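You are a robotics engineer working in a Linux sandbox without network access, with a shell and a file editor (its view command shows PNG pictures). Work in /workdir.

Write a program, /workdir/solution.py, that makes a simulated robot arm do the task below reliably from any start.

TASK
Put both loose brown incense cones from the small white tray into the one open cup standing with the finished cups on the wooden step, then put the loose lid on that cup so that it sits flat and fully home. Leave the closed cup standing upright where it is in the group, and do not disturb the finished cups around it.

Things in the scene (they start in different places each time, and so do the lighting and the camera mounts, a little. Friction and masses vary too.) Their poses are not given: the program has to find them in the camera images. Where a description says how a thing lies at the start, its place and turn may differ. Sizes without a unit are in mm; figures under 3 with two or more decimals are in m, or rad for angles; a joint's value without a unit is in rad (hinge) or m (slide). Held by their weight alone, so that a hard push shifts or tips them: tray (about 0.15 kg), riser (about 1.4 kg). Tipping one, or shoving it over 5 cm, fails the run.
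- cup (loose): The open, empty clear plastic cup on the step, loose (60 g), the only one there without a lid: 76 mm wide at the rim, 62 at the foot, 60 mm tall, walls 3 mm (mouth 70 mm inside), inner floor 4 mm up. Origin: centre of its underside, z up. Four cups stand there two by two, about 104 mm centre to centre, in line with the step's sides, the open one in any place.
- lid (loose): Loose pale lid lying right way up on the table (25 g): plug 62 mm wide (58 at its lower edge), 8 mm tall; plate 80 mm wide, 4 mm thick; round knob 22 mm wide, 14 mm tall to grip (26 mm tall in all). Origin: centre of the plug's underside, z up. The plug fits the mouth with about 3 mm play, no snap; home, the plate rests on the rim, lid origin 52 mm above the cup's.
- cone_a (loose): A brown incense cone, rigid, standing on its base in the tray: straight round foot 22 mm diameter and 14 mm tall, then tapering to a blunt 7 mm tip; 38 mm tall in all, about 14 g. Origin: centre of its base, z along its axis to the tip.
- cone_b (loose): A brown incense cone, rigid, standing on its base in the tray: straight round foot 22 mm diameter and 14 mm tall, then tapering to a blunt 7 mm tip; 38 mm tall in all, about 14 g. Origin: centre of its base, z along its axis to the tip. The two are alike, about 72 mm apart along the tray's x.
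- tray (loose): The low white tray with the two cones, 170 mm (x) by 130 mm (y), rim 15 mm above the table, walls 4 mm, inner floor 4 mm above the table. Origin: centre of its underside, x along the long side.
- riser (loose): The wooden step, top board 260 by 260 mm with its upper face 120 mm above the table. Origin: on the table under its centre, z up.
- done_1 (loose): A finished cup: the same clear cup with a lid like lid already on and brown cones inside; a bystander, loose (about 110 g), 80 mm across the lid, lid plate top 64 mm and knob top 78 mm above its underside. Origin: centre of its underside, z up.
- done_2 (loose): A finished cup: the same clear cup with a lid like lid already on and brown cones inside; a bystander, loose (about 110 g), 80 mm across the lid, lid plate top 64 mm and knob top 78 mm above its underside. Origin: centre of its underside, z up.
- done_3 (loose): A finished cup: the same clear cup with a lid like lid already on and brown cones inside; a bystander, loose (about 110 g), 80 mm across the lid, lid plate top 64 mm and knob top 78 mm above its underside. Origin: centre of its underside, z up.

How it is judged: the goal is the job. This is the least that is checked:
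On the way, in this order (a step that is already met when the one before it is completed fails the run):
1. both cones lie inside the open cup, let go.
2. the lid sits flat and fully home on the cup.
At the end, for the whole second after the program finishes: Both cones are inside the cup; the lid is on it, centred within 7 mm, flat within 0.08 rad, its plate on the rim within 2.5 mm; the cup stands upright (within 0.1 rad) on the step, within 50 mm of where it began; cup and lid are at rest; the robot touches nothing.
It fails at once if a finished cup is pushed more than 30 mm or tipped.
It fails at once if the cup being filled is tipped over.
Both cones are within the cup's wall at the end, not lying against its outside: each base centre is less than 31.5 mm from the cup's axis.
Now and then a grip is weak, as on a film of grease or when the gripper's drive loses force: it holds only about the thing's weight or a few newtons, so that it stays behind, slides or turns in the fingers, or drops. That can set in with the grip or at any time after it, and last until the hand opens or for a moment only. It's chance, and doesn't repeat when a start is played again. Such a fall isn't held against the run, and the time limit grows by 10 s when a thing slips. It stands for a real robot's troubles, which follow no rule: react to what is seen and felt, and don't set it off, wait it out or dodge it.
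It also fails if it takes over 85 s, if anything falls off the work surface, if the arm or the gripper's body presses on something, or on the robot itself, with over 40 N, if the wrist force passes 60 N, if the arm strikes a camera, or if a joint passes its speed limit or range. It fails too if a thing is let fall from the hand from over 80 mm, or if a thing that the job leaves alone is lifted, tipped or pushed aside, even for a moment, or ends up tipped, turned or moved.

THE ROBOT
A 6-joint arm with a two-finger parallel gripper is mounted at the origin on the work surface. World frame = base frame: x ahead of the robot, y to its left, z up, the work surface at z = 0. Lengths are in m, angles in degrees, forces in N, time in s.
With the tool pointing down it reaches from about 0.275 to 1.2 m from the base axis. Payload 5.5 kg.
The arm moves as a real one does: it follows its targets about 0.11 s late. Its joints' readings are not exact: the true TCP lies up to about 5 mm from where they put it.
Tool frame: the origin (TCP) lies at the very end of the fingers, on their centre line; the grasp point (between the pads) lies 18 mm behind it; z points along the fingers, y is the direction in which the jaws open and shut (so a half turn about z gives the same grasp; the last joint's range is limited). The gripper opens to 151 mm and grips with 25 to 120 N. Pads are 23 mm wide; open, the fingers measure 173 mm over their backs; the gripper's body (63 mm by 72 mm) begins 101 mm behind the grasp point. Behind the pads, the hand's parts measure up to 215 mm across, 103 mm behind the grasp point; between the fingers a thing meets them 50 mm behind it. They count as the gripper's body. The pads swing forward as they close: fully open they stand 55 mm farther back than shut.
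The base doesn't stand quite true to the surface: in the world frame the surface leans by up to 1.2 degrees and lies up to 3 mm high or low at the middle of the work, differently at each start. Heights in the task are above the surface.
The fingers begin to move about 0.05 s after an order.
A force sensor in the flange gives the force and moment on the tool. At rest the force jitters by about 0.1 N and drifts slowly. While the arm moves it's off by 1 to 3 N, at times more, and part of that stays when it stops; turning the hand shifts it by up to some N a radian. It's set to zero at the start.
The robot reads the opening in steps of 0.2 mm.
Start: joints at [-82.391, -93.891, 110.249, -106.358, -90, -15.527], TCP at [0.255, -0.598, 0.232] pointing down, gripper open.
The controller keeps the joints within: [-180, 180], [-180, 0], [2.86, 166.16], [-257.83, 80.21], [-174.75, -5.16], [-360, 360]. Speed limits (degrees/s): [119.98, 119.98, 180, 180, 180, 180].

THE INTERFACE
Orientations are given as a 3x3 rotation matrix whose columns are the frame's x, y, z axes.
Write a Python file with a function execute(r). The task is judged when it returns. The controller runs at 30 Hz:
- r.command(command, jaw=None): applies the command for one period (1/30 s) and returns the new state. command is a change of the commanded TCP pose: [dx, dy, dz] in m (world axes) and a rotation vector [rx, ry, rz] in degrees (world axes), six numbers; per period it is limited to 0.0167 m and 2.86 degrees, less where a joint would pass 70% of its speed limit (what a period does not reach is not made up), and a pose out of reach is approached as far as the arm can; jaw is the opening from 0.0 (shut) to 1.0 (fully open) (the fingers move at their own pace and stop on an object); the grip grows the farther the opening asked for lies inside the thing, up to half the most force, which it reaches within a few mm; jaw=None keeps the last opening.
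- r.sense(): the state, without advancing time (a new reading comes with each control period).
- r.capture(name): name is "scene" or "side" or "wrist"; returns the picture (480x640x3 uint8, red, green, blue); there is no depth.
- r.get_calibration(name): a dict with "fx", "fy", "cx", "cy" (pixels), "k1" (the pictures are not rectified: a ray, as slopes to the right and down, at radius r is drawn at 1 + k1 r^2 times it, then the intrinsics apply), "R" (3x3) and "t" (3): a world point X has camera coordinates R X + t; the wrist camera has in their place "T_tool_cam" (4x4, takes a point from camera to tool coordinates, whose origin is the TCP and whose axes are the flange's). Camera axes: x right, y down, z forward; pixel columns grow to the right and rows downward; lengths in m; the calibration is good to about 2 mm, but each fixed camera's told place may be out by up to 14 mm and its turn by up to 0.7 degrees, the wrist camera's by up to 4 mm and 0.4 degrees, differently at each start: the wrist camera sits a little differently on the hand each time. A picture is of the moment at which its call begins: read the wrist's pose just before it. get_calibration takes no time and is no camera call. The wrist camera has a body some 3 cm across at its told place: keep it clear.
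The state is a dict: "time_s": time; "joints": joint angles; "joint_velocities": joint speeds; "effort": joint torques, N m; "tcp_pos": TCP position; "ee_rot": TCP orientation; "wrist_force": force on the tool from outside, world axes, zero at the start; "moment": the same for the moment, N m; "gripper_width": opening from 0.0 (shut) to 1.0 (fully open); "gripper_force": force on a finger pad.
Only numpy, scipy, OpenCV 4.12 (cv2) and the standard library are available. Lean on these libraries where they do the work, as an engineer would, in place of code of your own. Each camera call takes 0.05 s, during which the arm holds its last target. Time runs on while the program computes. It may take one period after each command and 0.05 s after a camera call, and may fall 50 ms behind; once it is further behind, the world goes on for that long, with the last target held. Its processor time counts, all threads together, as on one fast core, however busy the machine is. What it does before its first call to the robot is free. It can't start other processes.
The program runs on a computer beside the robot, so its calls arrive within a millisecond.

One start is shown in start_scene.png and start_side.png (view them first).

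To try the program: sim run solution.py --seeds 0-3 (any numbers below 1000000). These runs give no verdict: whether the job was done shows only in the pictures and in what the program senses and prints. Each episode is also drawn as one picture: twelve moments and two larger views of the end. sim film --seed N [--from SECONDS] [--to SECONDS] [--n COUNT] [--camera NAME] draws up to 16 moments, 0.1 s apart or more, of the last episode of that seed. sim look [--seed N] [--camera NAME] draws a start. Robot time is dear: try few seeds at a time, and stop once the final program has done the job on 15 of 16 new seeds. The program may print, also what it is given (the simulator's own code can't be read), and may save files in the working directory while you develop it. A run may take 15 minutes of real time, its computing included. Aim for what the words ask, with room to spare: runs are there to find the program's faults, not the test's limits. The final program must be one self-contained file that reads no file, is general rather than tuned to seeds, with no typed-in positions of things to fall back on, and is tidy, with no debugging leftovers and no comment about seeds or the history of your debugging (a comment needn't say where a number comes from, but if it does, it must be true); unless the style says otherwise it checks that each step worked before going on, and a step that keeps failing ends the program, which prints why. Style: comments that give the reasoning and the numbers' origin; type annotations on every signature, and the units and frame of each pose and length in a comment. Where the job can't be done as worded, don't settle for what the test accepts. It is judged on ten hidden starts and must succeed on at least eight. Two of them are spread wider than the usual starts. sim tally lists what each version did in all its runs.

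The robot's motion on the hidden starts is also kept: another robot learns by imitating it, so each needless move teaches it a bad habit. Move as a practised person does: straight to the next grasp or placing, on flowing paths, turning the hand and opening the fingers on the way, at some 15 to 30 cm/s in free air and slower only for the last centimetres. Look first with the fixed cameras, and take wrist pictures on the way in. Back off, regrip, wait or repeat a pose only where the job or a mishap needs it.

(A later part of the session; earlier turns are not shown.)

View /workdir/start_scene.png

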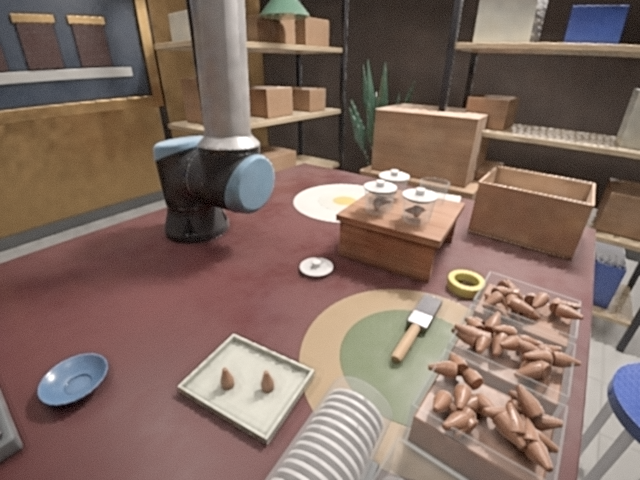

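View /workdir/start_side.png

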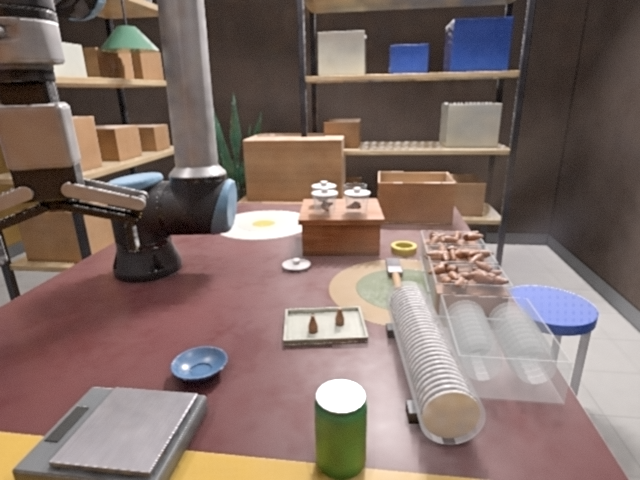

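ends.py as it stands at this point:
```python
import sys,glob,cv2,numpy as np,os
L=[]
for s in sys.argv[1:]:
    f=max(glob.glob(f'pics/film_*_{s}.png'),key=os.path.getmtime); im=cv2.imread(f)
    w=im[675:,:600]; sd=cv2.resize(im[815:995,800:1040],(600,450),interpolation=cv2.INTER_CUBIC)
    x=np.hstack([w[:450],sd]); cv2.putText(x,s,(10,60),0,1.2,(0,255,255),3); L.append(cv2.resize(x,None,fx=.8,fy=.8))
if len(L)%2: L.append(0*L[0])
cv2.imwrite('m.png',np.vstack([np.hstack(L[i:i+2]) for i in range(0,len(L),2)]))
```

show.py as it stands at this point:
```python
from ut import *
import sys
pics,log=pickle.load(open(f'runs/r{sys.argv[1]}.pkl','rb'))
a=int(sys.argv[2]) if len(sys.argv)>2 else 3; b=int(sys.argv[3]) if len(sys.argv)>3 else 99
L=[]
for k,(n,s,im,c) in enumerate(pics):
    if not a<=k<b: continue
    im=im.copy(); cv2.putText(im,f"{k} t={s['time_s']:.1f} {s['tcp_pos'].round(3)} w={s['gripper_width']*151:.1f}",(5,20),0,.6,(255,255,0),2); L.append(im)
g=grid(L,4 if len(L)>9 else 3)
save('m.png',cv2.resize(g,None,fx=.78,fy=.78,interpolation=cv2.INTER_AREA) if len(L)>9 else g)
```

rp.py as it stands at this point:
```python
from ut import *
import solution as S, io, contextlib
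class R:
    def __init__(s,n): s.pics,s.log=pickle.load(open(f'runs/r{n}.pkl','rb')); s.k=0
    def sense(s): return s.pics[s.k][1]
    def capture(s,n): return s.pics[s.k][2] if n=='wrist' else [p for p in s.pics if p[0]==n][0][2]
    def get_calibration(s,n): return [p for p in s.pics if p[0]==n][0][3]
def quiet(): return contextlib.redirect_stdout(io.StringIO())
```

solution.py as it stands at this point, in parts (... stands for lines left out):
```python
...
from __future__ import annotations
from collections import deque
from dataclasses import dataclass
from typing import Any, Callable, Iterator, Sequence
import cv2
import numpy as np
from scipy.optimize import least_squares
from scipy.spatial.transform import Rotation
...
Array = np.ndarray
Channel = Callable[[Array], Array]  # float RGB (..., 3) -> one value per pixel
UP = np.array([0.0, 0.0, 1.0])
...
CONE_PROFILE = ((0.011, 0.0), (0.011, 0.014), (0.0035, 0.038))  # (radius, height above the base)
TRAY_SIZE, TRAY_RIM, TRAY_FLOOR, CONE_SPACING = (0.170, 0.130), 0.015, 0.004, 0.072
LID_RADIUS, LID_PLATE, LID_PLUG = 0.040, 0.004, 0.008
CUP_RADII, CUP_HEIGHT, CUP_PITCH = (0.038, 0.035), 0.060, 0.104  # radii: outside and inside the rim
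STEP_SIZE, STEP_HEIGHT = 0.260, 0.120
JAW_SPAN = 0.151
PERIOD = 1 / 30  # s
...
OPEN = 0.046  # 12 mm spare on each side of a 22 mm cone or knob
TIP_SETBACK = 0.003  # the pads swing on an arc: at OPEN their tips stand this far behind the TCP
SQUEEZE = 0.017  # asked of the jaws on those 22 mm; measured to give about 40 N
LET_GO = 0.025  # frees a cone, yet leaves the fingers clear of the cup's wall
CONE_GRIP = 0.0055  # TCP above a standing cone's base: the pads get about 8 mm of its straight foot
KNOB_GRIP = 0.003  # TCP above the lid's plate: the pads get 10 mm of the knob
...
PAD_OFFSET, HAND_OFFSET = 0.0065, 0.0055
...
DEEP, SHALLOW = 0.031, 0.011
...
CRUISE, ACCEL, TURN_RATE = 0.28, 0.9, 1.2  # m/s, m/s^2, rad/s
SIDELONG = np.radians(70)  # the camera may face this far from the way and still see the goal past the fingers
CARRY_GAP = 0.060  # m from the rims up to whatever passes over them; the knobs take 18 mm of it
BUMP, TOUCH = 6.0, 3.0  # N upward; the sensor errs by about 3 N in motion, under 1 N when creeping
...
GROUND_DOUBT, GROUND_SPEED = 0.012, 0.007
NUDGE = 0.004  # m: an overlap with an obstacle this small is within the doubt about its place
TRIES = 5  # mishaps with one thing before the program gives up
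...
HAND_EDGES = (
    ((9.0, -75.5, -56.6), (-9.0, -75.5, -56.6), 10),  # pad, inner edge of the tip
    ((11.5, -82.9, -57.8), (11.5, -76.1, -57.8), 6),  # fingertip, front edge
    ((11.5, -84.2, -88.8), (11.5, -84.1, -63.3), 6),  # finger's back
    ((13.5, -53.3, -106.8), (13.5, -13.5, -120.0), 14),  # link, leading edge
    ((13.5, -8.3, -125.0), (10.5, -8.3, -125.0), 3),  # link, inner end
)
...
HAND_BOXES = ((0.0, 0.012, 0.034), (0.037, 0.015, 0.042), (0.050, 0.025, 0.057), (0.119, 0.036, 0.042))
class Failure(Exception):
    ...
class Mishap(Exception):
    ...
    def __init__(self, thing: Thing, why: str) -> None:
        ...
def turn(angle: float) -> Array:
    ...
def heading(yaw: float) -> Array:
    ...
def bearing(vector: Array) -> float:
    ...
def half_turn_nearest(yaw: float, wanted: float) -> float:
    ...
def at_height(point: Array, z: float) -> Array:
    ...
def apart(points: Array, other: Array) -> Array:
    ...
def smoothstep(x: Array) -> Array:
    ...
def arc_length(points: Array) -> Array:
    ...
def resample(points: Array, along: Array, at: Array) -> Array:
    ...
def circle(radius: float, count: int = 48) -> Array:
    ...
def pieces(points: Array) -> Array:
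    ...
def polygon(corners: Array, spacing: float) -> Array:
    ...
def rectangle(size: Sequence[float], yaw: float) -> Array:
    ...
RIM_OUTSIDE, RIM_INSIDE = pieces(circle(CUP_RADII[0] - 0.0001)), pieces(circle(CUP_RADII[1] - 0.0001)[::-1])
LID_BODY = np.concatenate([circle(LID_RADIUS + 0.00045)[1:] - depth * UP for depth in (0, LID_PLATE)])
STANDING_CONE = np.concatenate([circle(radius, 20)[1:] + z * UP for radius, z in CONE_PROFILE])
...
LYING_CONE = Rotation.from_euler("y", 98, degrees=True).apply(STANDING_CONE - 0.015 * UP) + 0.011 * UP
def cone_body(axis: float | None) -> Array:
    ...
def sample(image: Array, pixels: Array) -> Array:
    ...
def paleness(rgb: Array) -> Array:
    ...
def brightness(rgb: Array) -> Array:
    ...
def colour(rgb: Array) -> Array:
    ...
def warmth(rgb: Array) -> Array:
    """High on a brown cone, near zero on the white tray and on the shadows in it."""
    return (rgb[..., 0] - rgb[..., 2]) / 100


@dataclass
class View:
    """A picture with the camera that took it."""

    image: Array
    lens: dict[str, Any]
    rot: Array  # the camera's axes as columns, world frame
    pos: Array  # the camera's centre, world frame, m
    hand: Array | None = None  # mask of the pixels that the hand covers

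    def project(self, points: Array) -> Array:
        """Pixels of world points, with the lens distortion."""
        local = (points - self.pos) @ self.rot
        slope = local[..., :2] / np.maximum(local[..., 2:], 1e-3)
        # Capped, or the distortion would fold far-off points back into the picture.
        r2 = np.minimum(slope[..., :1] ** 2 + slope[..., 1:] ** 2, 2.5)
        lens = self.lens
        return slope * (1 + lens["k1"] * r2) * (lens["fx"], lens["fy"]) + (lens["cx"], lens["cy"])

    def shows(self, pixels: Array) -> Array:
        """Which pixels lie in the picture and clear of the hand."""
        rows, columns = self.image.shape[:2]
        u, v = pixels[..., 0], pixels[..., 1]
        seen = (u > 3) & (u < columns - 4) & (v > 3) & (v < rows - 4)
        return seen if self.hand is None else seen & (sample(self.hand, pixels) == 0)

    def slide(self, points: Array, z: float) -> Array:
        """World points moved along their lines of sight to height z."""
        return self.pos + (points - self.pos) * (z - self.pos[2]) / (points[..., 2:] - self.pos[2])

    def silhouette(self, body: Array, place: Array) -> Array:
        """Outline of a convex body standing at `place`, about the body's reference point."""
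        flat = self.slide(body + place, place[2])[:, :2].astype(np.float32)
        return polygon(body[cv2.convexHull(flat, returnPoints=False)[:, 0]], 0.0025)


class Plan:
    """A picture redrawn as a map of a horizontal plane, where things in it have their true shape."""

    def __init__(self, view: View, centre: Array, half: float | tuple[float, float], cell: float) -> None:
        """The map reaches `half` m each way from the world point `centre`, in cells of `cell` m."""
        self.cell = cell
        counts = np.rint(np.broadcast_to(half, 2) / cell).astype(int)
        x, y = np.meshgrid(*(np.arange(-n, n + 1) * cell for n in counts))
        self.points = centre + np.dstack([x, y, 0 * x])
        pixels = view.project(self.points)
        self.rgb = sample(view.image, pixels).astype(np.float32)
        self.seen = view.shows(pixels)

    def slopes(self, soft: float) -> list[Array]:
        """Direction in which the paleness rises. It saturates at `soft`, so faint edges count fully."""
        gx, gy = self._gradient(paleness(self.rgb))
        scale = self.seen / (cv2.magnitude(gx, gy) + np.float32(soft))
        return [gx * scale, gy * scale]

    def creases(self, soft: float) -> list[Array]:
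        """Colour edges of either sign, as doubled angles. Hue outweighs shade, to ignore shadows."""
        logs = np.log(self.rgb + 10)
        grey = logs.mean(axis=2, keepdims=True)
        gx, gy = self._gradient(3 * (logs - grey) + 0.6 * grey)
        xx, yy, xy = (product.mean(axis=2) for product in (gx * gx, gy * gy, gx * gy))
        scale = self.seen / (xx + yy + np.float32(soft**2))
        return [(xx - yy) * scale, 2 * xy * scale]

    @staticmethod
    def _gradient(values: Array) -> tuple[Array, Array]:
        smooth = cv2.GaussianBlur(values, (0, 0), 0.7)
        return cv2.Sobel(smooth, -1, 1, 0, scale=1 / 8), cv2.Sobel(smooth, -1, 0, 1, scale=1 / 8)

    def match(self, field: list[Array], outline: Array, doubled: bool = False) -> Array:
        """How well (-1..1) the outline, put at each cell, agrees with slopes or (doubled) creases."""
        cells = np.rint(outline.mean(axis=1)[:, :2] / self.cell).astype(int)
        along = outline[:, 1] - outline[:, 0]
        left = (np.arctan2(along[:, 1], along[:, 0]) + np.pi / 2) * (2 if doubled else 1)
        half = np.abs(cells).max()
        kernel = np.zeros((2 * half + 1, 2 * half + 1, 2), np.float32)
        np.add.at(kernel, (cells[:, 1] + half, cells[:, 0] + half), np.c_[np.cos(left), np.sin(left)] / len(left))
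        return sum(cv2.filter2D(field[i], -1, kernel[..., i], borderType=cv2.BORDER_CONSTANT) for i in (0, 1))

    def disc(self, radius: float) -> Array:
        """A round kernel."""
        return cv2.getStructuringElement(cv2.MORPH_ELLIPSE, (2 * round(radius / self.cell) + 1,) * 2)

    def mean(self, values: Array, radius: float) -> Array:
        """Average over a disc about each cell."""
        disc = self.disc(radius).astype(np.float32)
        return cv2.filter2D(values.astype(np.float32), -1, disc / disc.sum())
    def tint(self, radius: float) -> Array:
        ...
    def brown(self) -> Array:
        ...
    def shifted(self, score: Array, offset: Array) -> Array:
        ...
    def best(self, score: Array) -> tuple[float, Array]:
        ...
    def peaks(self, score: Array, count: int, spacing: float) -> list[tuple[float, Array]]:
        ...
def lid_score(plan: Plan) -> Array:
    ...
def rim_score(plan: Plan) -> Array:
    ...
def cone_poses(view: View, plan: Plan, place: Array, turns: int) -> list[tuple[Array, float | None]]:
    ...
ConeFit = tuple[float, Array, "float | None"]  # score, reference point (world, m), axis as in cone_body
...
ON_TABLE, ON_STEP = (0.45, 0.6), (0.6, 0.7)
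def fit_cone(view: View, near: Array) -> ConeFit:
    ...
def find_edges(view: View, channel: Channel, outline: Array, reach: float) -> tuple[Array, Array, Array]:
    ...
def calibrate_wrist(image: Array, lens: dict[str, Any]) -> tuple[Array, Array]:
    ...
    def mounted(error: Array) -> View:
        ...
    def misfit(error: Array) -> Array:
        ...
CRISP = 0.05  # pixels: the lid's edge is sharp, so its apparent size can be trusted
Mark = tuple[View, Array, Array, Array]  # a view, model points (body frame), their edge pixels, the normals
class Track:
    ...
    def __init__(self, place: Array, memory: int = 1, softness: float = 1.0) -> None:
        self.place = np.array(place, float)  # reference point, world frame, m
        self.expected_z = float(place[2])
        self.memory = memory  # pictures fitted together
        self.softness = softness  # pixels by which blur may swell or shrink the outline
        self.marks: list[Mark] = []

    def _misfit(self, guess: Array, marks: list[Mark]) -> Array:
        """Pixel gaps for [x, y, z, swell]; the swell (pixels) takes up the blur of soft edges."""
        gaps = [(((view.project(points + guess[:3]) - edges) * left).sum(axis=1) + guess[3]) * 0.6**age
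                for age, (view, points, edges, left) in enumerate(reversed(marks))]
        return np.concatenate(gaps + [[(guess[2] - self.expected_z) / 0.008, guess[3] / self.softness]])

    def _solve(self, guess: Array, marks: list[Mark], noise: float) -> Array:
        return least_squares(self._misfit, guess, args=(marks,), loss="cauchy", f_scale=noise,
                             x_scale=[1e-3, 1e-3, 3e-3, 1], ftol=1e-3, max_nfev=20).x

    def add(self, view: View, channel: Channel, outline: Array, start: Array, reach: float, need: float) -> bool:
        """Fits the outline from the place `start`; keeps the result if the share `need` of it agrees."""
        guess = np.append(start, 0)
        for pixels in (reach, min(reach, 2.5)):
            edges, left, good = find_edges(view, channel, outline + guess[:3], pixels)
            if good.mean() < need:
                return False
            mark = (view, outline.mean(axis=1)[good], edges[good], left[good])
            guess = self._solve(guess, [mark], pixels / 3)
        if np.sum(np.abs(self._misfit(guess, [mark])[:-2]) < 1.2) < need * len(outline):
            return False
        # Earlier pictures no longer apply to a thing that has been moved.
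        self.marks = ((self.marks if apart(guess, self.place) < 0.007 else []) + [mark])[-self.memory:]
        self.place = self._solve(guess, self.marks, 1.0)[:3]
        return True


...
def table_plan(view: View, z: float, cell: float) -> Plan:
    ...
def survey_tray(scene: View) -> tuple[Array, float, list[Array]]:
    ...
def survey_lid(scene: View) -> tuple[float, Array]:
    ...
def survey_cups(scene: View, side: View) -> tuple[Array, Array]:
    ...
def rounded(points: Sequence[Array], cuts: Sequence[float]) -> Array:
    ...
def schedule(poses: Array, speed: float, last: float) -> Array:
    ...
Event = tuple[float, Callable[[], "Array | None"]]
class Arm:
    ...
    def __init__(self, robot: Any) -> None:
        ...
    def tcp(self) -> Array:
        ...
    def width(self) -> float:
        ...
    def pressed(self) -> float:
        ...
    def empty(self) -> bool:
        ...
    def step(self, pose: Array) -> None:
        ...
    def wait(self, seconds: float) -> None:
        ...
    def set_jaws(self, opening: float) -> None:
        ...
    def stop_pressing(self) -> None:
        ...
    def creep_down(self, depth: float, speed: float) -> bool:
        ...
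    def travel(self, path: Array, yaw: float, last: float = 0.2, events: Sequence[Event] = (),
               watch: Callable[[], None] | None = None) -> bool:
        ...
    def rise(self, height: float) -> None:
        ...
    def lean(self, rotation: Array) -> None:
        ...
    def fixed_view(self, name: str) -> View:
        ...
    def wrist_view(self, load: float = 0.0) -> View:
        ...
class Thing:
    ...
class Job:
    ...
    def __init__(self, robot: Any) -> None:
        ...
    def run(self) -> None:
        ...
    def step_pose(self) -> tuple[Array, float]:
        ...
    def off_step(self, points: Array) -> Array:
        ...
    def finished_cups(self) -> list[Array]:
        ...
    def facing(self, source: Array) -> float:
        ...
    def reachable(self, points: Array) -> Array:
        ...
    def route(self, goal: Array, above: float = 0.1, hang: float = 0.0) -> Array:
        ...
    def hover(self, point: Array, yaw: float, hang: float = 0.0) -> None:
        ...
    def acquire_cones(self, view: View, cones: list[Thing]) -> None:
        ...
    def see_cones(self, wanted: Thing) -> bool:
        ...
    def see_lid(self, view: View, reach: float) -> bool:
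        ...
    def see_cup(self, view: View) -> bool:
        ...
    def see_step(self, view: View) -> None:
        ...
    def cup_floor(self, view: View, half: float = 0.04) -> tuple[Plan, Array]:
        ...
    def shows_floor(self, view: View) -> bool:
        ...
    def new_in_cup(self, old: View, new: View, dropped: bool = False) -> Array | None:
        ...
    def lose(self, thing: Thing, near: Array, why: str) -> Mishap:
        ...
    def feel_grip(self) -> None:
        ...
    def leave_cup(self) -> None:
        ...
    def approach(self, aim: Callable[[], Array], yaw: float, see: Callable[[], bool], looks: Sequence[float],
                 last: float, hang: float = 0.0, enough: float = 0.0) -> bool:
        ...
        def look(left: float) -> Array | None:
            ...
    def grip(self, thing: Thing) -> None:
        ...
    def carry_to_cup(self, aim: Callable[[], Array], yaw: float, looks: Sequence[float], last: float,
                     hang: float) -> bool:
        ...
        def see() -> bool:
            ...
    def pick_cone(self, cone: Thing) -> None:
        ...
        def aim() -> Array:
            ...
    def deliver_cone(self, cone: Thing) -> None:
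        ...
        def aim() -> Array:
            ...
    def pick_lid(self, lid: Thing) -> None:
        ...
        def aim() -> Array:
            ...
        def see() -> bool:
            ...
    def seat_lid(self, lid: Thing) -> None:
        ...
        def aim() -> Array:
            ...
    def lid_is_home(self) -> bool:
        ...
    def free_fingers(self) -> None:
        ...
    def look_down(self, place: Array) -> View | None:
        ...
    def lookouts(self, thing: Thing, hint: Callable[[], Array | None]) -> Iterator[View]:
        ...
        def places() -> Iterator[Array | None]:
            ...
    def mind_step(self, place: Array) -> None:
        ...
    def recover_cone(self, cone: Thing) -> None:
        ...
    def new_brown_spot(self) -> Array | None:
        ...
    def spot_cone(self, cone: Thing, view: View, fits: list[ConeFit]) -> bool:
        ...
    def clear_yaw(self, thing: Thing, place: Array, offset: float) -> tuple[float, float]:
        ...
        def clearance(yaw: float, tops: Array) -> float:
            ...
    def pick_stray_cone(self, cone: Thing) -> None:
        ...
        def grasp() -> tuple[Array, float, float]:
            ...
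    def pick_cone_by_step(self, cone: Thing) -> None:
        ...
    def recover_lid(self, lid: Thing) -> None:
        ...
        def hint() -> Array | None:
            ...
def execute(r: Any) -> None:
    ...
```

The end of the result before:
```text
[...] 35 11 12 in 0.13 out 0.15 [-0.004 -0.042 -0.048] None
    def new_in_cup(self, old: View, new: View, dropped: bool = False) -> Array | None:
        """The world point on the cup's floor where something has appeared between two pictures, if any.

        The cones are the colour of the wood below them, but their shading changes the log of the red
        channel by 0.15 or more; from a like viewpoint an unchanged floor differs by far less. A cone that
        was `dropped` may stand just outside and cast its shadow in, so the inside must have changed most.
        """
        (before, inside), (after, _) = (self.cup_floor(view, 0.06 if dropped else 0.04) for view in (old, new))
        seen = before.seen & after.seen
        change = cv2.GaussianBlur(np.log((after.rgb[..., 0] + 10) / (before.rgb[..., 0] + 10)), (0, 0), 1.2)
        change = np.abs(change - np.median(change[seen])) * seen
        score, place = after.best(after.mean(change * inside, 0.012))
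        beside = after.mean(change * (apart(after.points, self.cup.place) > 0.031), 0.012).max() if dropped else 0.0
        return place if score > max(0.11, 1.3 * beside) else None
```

```bash
cd /workdir && sim run solution.py --seeds 120-123 | grep -v drawn; sim tally | tail -1
```

```text
seed 120: ran (24.89 s, 0.11 s of it while the program computed)
  peaks (forces smoothed over 0.04 s; joint_speed as a share of its limit): {'wrist_N': 10.17, 'joint_speed': 0.25}
  printed:
    Done: both cones are in the cup and the lid is home.
seed 121: ran (24.74 s, 0.12 s of it while the program computed)
  peaks (forces smoothed over 0.04 s; joint_speed as a share of its limit): {'wrist_N': 9.59, 'joint_speed': 0.31}
  printed:
    Done: both cones are in the cup and the lid is home.
seed 122: ran (21.38 s, 0.13 s of it while the program computed)
  peaks (forces smoothed over 0.04 s; joint_speed as a share of its limit): {'wrist_N': 10.21, 'joint_speed': 0.28}
  printed:
    Done: both cones are in the cup and the lid is home.
seed 123: ran (20.63 s, 0.12 s of it while the program computed)
  peaks (forces smoothed over 0.04 s; joint_speed as a share of its limit): {'wrist_N': 9.95, 'joint_speed': 0.27}
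  printed:
    Done: both cones are in the cup and the lid is home.
4 run
version 14, solution.py as it stands: 4 runs, on seeds 120-123; peak wrist force 10 N, highest fall 11 mm, largest shift of a thing to be left alone 0 mm
```

```bash
cd /workdir && sim run solution.py --seeds 124-127 | grep -v drawn; sim tally | tail -1; python ends.py 120 121 122 123 124 125 126 127
```

View /workdir/m.png

```text
seed 124: ran (21.27 s, 0.18 s of it while the program computed)
  peaks (forces smoothed over 0.04 s; joint_speed as a share of its limit): {'wrist_N': 9.52, 'joint_speed': 0.36}
  printed:
    Done: both cones are in the cup and the lid is home.
seed 125: ran (21.41 s, 0.19 s of it while the program computed)
  peaks (forces smoothed over 0.04 s; joint_speed as a share of its limit): {'wrist_N': 10.21, 'joint_speed': 0.31}
  printed:
    Done: both cones are in the cup and the lid is home.
seed 126: ran (21.08 s, 0.17 s of it while the program computed)
  peaks (forces smoothed over 0.04 s; joint_speed as a share of its limit): {'wrist_N': 9.84, 'joint_speed': 0.35}
  printed:
    Done: both cones are in the cup and the lid is home.
seed 127: ran (21.12 s, 0.2 s of it while the program computed)
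  peaks (forces smoothed over 0.04 s; joint_speed as a share of its limit): {'wrist_N': 8.52, 'joint_speed': 0.26}
  printed:
    Done: both cones are in the cup and the lid is home.
4 run
version 14, solution.py as it stands: 8 runs, on seeds 120-127; peak wrist force 10 N, highest fall 14 mm, largest shift of a thing to be left alone 0 mm
```

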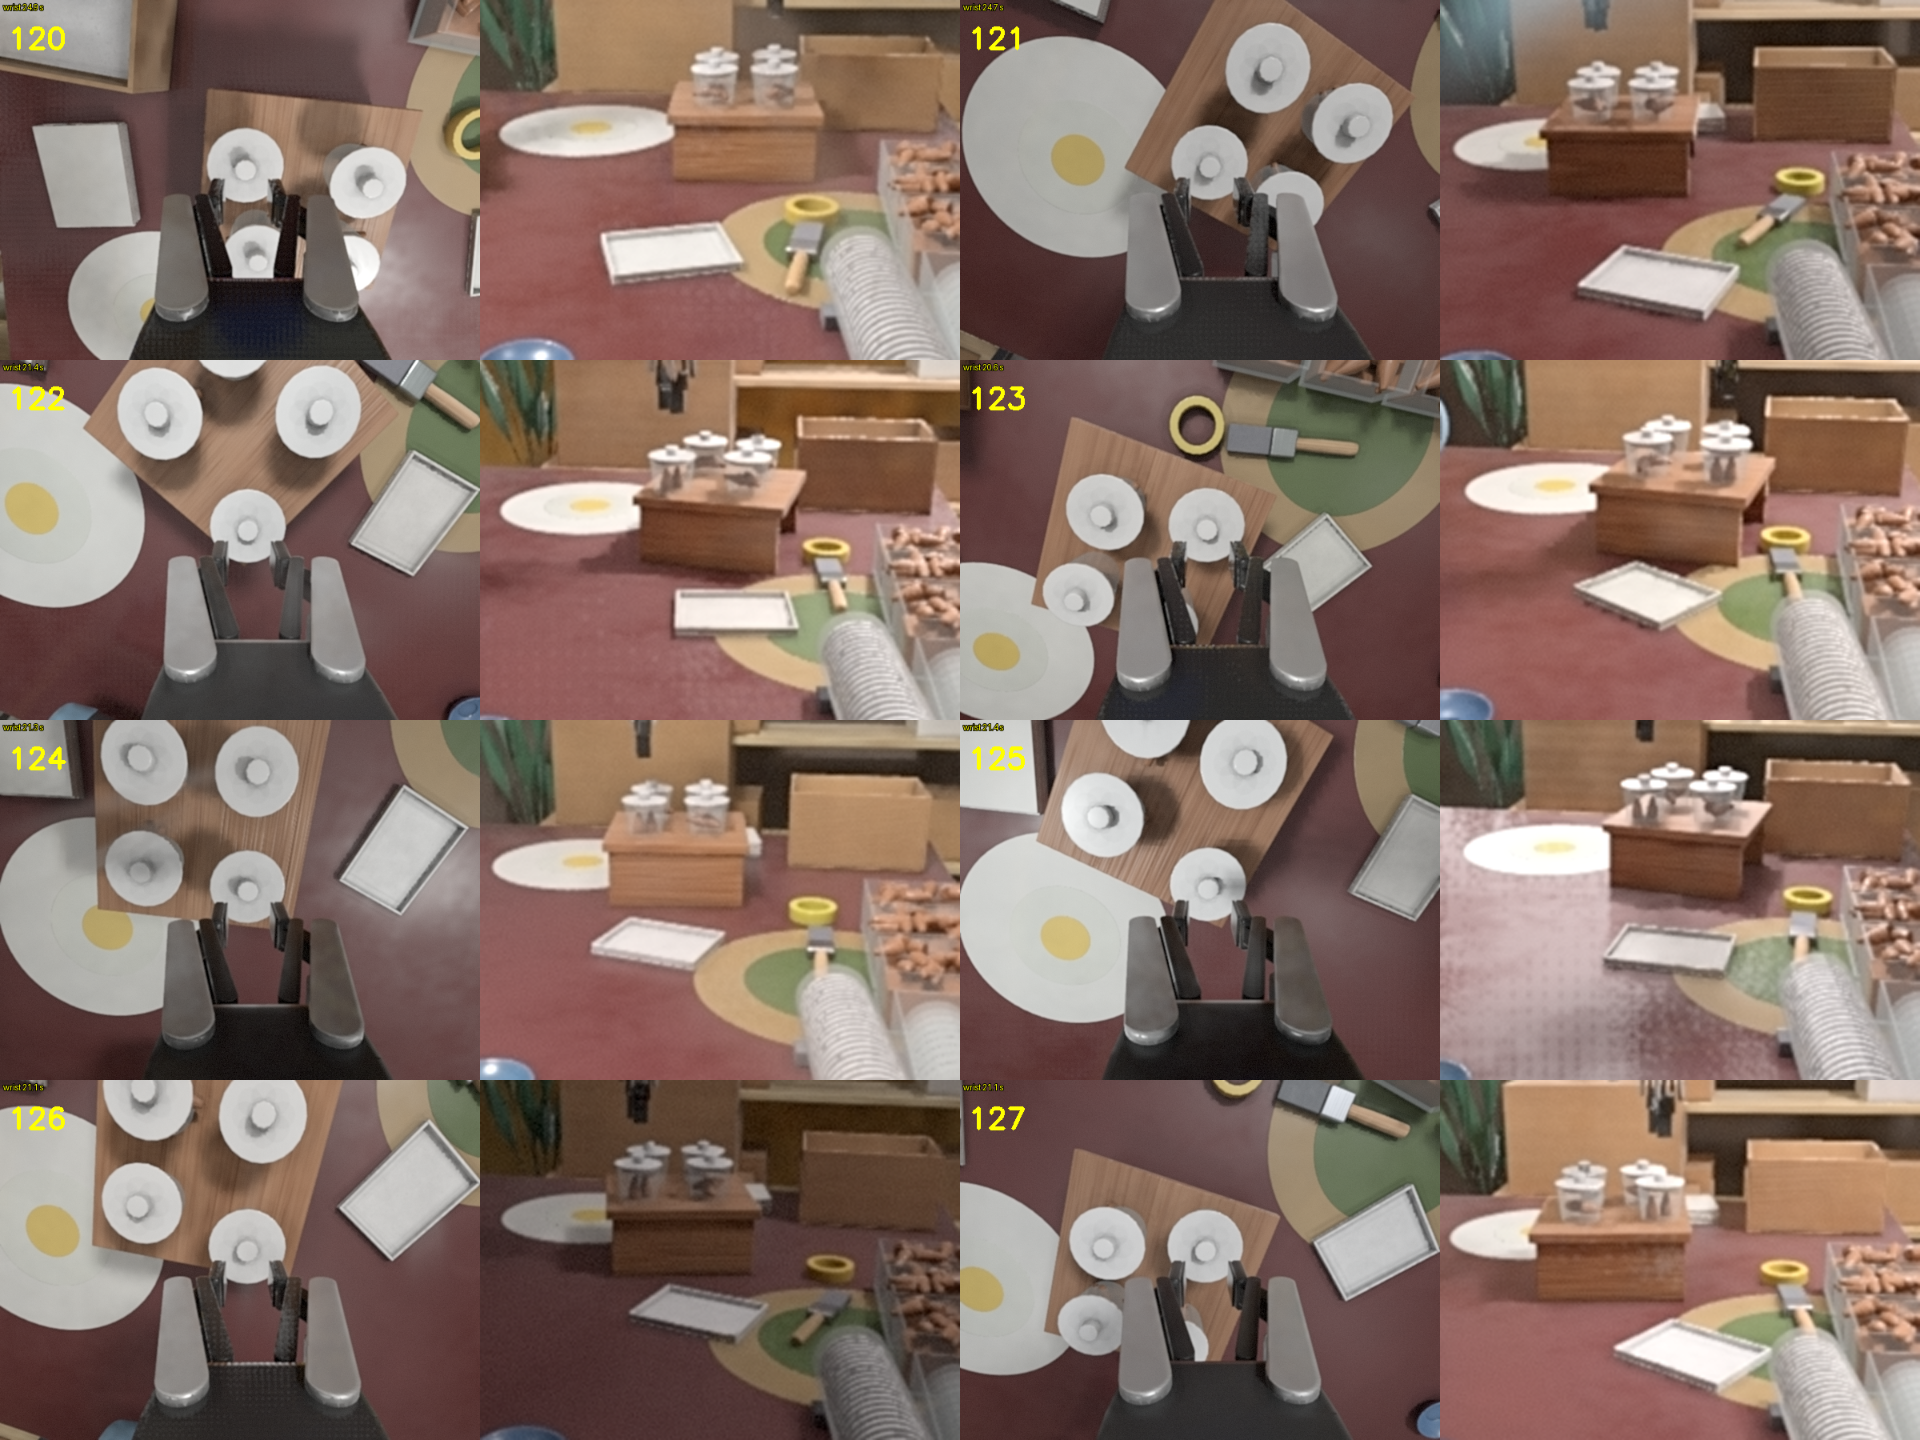

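```bash
cd /workdir && sim run solution.py --seeds 128-131 | grep -v drawn; sim tally | tail -1
```

```text
seed 128: ran (21.94 s, 0.19 s of it while the program computed)
  peaks (forces smoothed over 0.04 s; joint_speed as a share of its limit): {'wrist_N': 9.49, 'joint_speed': 0.29}
  printed:
    Done: both cones are in the cup and the lid is home.
seed 129: ran (20.83 s, 0.18 s of it while the program computed)
  peaks (forces smoothed over 0.04 s; joint_speed as a share of its limit): {'wrist_N': 9.69, 'joint_speed': 0.29}
  printed:
    Done: both cones are in the cup and the lid is home.
seed 130: ran (22.29 s, 0.16 s of it while the program computed)
  peaks (forces smoothed over 0.04 s; joint_speed as a share of its limit): {'wrist_N': 9.33, 'joint_speed': 0.28}
  printed:
    Done: both cones are in the cup and the lid is home.
seed 131: stopped at 6.80 s: the force at the wrist passed 60 N (6.8 s, 0.29 s of it while the program computed)
  peaks (forces smoothed over 0.04 s; joint_speed as a share of its limit): {'wrist_N': 65.64, 'joint_speed': 0.28}
  printed:
    3.0 s, cone 1: it is not where it was expected
4 run
version 14, solution.py as it stands: 12 runs, on seeds 120-131; peak wrist force 66 N, highest fall 14 mm, largest shift of a thing to be left alone 4 mm
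```

```bash
cd /workdir && echo '{"v":1}' > cfg.json; sim run dev.py --seeds 131; ls -t runs | head -1; python show.py 37 1 10
```

View /workdir/m.png

```text
seed 131: stopped at 6.86 s: the force at the wrist passed 60 N (6.86 s, 0.3 s of it while the program computed)
  peaks (forces smoothed over 0.04 s; joint_speed as a share of its limit): {'wrist_N': 60.73, 'joint_speed': 0.29}
  printed:
      add warmth True [469.1 -50.2   0.9] 1
      add warmth True [533.  -52.4   1.3] 1
      add warmth True [469.8 -51.2   1.4] 2
      add warmth True [533.4 -54.4   5.6] 2
      add warmth True [446.6 -52.6 -86.8] 1
      add warmth True [534.  -54.6   4.7] 3
    2.9 s, cone 1: it is not where it was expected
      fit_cone 0.52 [ 0.45  -0.06  -0.089] None
      fit_cone 0.69 [ 0.47  -0.056 -0.089] None
    rec 37
seed 131 drawn, picture: /workdir/pics/film_112_131.png
1 run
r37.pkl
```

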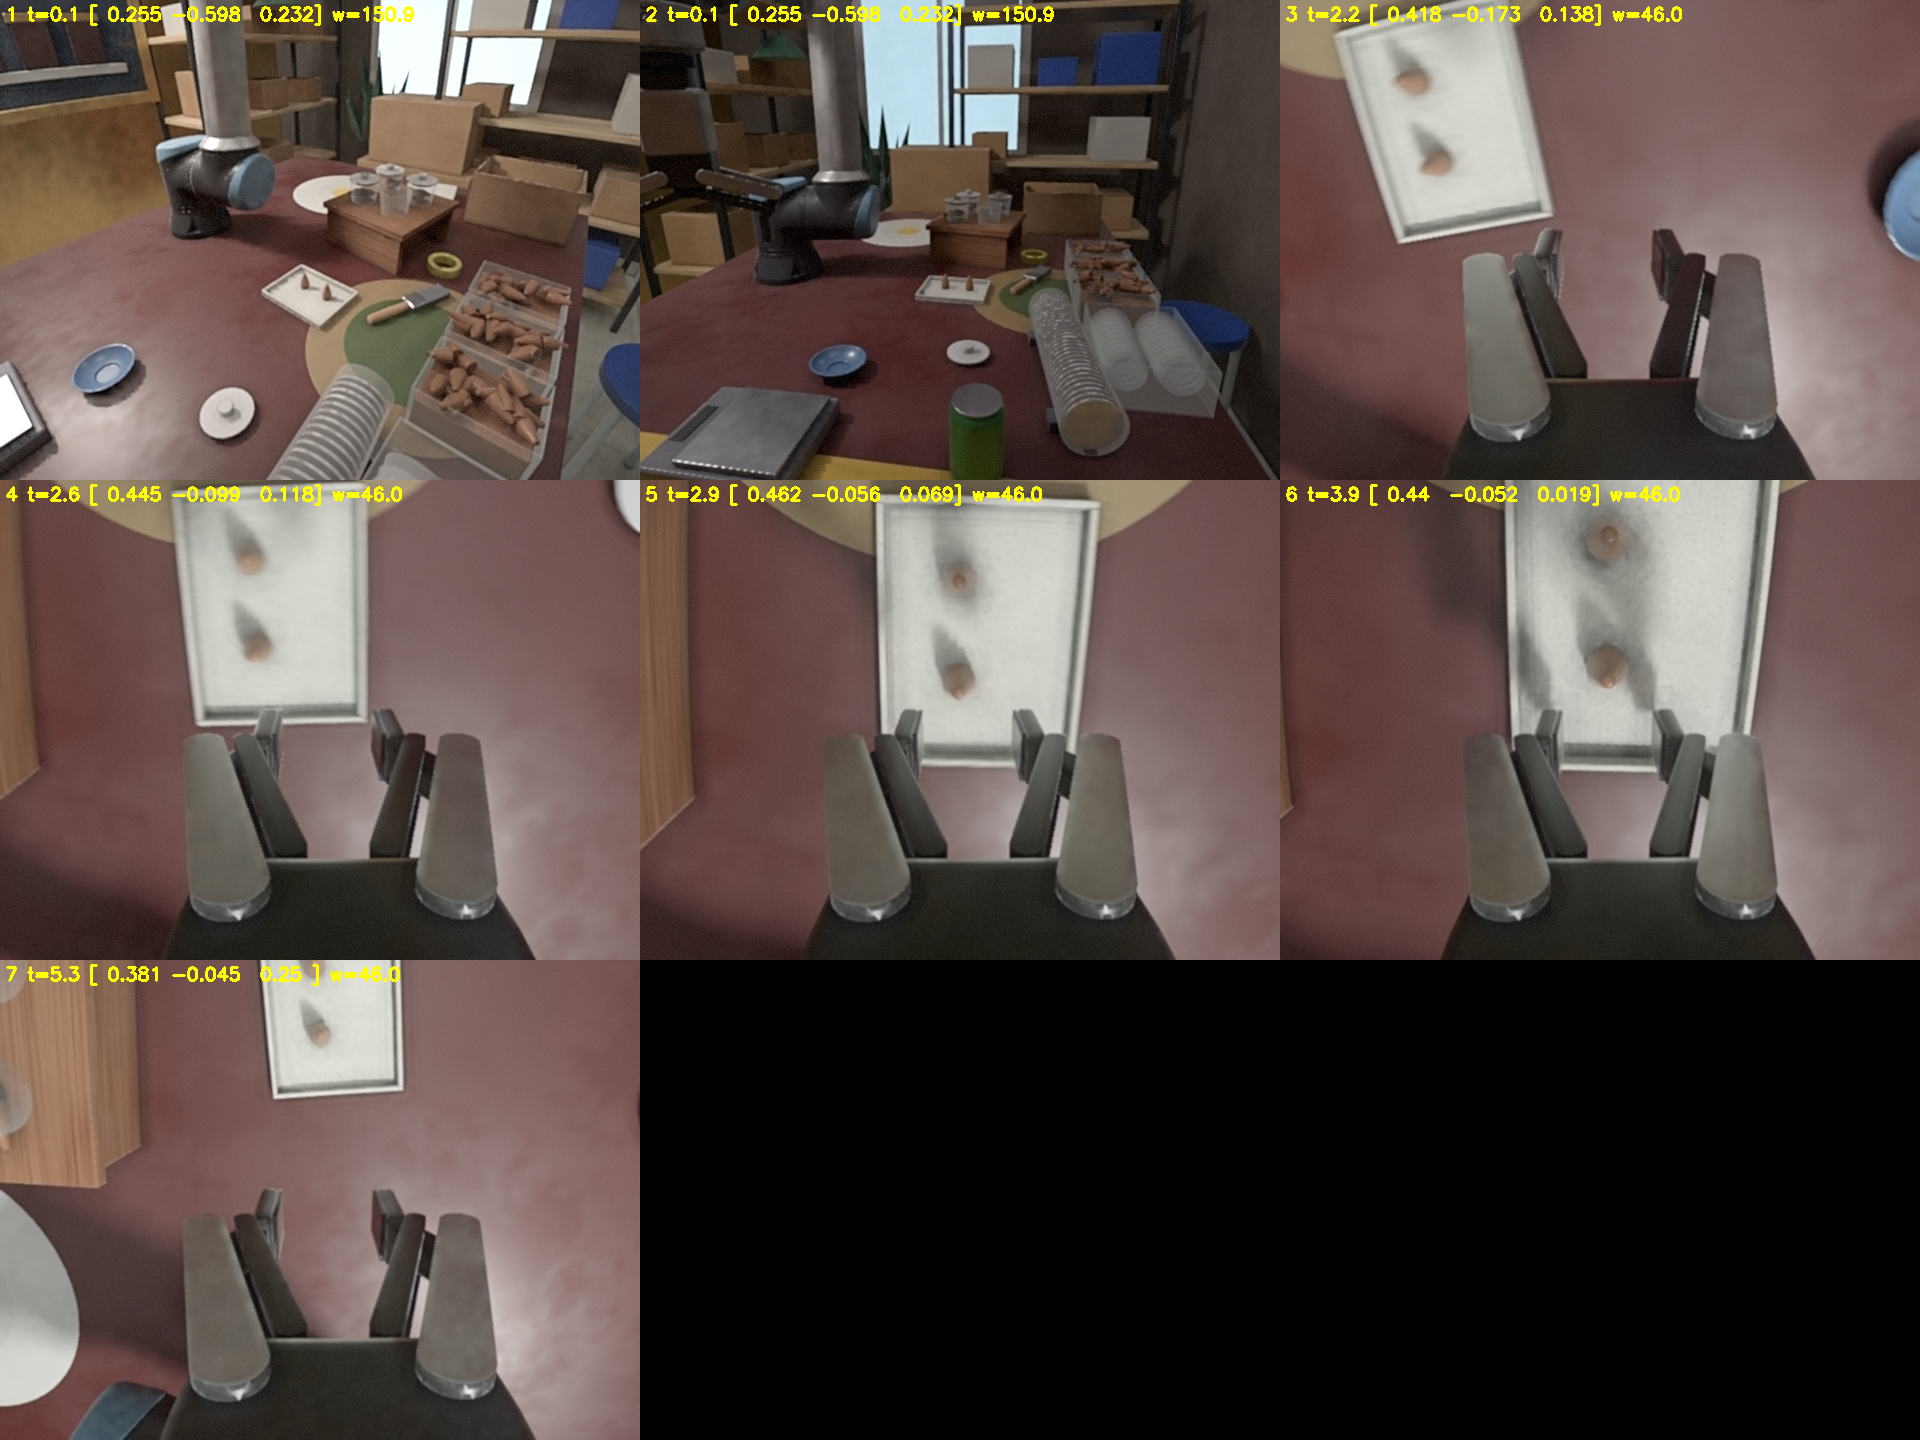

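```bash
cd /workdir && cp solution.py sol14.py && python - <<'E'
s=open('solution.py').read()
def rep(a,b):
    global s
    assert s.count(a)==1,a
    s=s.replace(a,b)
a=s.index("    def _misfit(self"); b=s.index("    def add(self, view")
s=s[:a]+'''    @staticmethod
    def _gaps(guess: Array, marks: list[Mark]) -> Array:
        """Pixel gaps for [x, y, z, swell]; the swell (pixels) takes up the blur of soft edges."""
        return np.concatenate([(((view.project(points + guess[:3]) - edges) * left).sum(axis=1) + guess[3]) * 0.6**age
                               for age, (view, points, edges, left) in enumerate(reversed(marks))])

    def _solve(self, guess: Array, marks: list[Mark], noise: float) -> Array:
        """Best [x, y, z, swell], with gaps well over `noise` pixels discounted as outliers (Cauchy loss)."""

        def misfit(guess: Array) -> Array:
            gaps = np.append(self._gaps(guess, marks), guess[3] / self.softness)
            # The expected height is never discounted, or a washed-out outline would pass for a distant one.
            return np.append(noise * np.sign(gaps) * np.sqrt(np.log1p((gaps / noise) ** 2)),
                             (guess[2] - self.expected_z) / 0.008)

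        return least_squares(misfit, guess, x_scale=[1e-3, 1e-3, 3e-3, 1], ftol=1e-3, max_nfev=20).x

'''+s[b:]
rep('''        if np.sum(np.abs(self._misfit(guess, [mark])[:-2]) < 1.2) < need * len(outline):
            return False
        # Earlier pictures no longer apply to a thing that has been moved.
        self.marks = ((self.marks if apart(guess, self.place) < 0.007 else []) + [mark])[-self.memory:]
        self.place = self._solve(guess, self.marks, 1.0)[:3]
        return True
''','''        if np.sum(np.abs(self._gaps(guess, [mark])) < 1.2) < need * len(outline):
            return False
        # Earlier pictures no longer apply to a thing that has been moved.
        marks = ((self.marks if apart(guess, self.place) < 0.007 else []) + [mark])[-self.memory:]
        place = self._solve(guess, marks, 1.0)[:3]
        if abs(place[2] - self.expected_z) > 0.025:  # more than the table's lean and the arm's error can explain
            return False
        self.place, self.marks = place, marks
        return True
''')
open('solution.py','w').write(s)
E
awk 'length>120' solution.py
cat > t19.py <<'E'
from rp import *
import sol14,time
def run(M,n):
    r=R(n)
    with quiet(): j=M.Job(r)
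    t=time.process_time(); zs=[]
    for r.k in (3,4,5): j.see_cones(j.cones[0]); zs.append([c.track.place[2] if c.track.marks else np.nan for c in j.cones])
    t=time.process_time()-t
    c=[(x.track.place.copy(),len(x.track.marks)) for x in j.cones]; cup=[];lid=[]
    for r.k in range(6,len(r.pics)):
        p=r.pics[r.k]
        if p[0]!='wrist': continue
        w=p[1]['gripper_width']*151; P=p[1]['tcp_pos']
        if w<24 and P[2]>.2 and j.see_cup(j.arm.wrist_view(.024)): cup.append(j.cup.place.copy())
        elif w>40 and M.apart(P,j.lid.track.place)<.15 and P[2]<.2 and j.see_lid(j.arm.wrist_view(),.07): lid.append(j.lid.track.place.copy())
        elif 30<w<38:
            j.lid.track=M.Track(j.cup.place+.004*M.UP,softness=M.CRISP)
            if j.see_lid(j.arm.wrist_view(),.04): lid.append(j.lid.track.place.copy())
    return c,np.array(zs),np.array(cup),np.array(lid),t
for n in range(38):
    try: a,b=run(sol14,n),run(S,n)
    except Exception as e: print(n,repr(e)); continue
    d=lambda x,y: '%.1f'%(np.abs(x-y).max()*1e3) if x.shape==y.shape and len(x) else f'{len(x)}/{len(y)}'
    print(n,'old z',[(round(p[2]*1e3,1),m) for p,m in a[0]],'new z',[(round(p[2]*1e3,1),m) for p,m in b[0]],'dxy %.1f'%(S.apart(a[0][0][0],b[0][0][0])*1e3),'cup',d(a[2],b[2]),'lid',d(a[3],b[3]),'t %.2f %.2f'%(a[4],b[4]))
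E
python t19.py | sed 's/np.float64//g'
```

```text
0 old z [((3.5), 3), ((3.0), 3)] new z [((3.4), 3), ((2.8), 3)] dxy 0.0 cup 0.3 lid 0.0 t 0.12 0.18
1 old z [((3.8), 3), ((3.3), 3)] new z [((4.0), 3), ((3.3), 3)] dxy 0.2 cup 0.2 lid 0.1 t 0.17 0.16
2 old z [((2.2), 3), ((2.2), 3)] new z [((2.3), 3), ((1.7), 3)] dxy 0.0 cup 0.4 lid 0.0 t 0.13 0.13
3 old z [((2.3), 3), ((3.6), 3)] new z [((2.6), 3), ((3.7), 3)] dxy 0.2 cup 0.1 lid 0.0 t 0.15 0.16
4 old z [((-0.6), 2), ((-0.7), 3)] new z [((-0.6), 2), ((-0.5), 3)] dxy 0.0 cup 0.1 lid 0.0 t 0.15 0.13
5 old z [((6.1), 3), ((5.7), 3)] new z [((6.6), 3), ((6.0), 3)] dxy 0.2 cup 0.1 lid 0.0 t 0.15 0.17
6 old z [((-0.8), 3), ((-0.2), 3)] new z [((-1.0), 3), ((-1.2), 3)] dxy 0.1 cup 0/0 lid 0.0 t 0.18 0.17
7 old z [((4.2), 3), ((3.2), 3)] new z [((4.2), 3), ((3.4), 3)] dxy 0.1 cup 0/0 lid 0.0 t 0.19 0.18
8 old z [((3.3), 3), ((3.8), 3)] new z [((3.2), 3), ((3.5), 3)] dxy 0.1 cup 0/0 lid 0.0 t 0.16 0.11
9 old z [((3.5), 3), ((3.0), 3)] new z [((3.7), 3), ((3.4), 3)] dxy 0.1 cup 0/0 lid 0.1 t 0.12 0.13
10 old z [((-1.4), 2), ((-0.5), 3)] new z [((-0.6), 2), ((-0.1), 3)] dxy 0.2 cup 0.3 lid 0/0 t 0.12 0.09
11 old z [((2.7), 3), ((4.4), 1)] new z [((2.6), 3), ((4.6), 1)] dxy 0.1 cup 0.0 lid 0.0 t 0.09 0.09
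12 old z [((7.6), 3), ((6.2), 3)] new z [((7.6), 3), ((6.1), 3)] dxy 0.1 cup 0.0 lid 0.0 t 0.12 0.11
13 old z [((6.0), 3), ((6.1), 3)] new z [((6.1), 3), ((5.7), 3)] dxy 0.1 cup 0.1 lid 0.0 t 0.14 0.13
14 old z [((4.7), 3), ((5.1), 3)] new z [((4.7), 3), ((5.4), 3)] dxy 0.0 cup 1.0 lid 0.1 t 0.14 0.13
15 old z [((2.2), 3), ((3.9), 3)] new z [((1.8), 3), ((3.3), 3)] dxy 0.1 cup 0/0 lid 0/0 t 0.17 0.11
16 old z [((5.5), 3), ((3.3), 2)] new z [((5.5), 3), ((3.5), 2)] dxy 0.0 cup 0.0 lid 0/0 t 0.16 0.16
17 old z [((9.4), 3), ((14.4), 3)] new z [((9.5), 3), ((13.3), 3)] dxy 0.1 cup 0.2 lid 0.0 t 0.22 0.20
18 old z [((2.7), 3), ((2.4), 3)] new z [((3.5), 3), ((2.3), 3)] dxy 0.2 cup 0.1 lid 0/0 t 0.18 0.12
19 old z [((5.7), 3), ((3.2), 2)] new z [((6.0), 3), ((3.2), 2)] dxy 0.2 cup 0.0 lid 0.0 t 0.11 0.09
20 old z [((10.2), 3), ((13.5), 3)] new z [((10.1), 3), ((13.3), 3)] dxy 0.0 cup 0.0 lid 0.0 t 0.17 0.18
21 old z [((2.9), 3), ((1.7), 3)] new z [((2.8), 3), ((1.5), 3)] dxy 0.1 cup 0.1 lid 0.0 t 0.15 0.14
22 old z [((1.4), 3), ((4.1), 3)] new z [((2.3), 3), ((4.6), 3)] dxy 0.3 cup 1.0 lid 0.1 t 0.20 0.12
23 old z [((2.6), 3), ((1.4), 3)] new z [((2.4), 3), ((1.5), 3)] dxy 0.0 cup 0.1 lid 0/0 t 0.16 0.17
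24 old z [((4.1), 3), ((5.1), 3)] new z [((4.2), 3), ((5.2), 3)] dxy 0.2 cup 0.3 lid 0.2 t 0.19 0.14
25 old z [((6.1), 3), ((4.0), 0)] new z [((5.4), 3), ((4.0), 0)] dxy 0.2 cup 0.0 lid 0.1 t 0.13 0.13
26 old z [((6.0), 3), ((5.2), 3)] new z [((5.8), 3), ((5.1), 3)] dxy 0.1 cup 0.1 lid 0.0 t 0.16 0.18
27 old z [((2.1), 3), ((1.1), 3)] new z [((2.0), 3), ((1.5), 3)] dxy 0.1 cup 0.0 lid 0.0 t 0.18 0.12
28 old z [((6.1), 3), ((4.0), 0)] new z [((5.4), 3), ((4.0), 0)] dxy 0.2 cup 0.1 lid 0.1 t 0.18 0.08
29 old z [((1.8), 3), ((3.2), 3)] new z [((2.2), 3), ((4.5), 3)] dxy 0.2 cup 0.6 lid 0.5 t 0.22 0.20
30 old z [((0.7), 3), ((0.2), 3)] new z [((0.8), 3), ((-0.2), 3)] dxy 0.1 cup 0.1 lid 0.0 t 0.12 0.15
31 old z [((-0.0), 2), ((4.0), 0)] new z [((-0.0), 2), ((4.0), 0)] dxy 0.2 cup 1.1 lid 0.4 t 0.14 0.15
32 old z [((-1.5), 3), ((-0.4), 3)] new z [((-1.1), 3), ((-0.2), 3)] dxy 0.1 cup 0.0 lid 0.0 t 0.18 0.17
33 old z [((1.5), 1), ((4.0), 0)] new z [((1.4), 1), ((4.0), 0)] dxy 0.0 cup 0.1 lid 0.0 t 0.08 0.11
34 old z [((3.6), 3), ((2.7), 3)] new z [((3.4), 3), ((2.5), 3)] dxy 0.0 cup 0.1 lid 0.0 t 0.17 0.23
35 old z [((2.7), 3), ((2.8), 3)] new z [((3.2), 3), ((2.6), 3)] dxy 0.1 cup 0.1 lid 0.0 t 0.19 0.15
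36 old z [((6.0), 3), ((4.0), 0)] new z [((5.9), 3), ((4.0), 0)] dxy 0.1 cup 0.0 lid 0.0 t 0.11 0.12
37 old z [((-86.8), 1), ((4.7), 3)] new z [((4.3), 3), ((4.9), 3)] dxy 24.1 cup 0/0 lid 0/0 t 0.25 0.23
```

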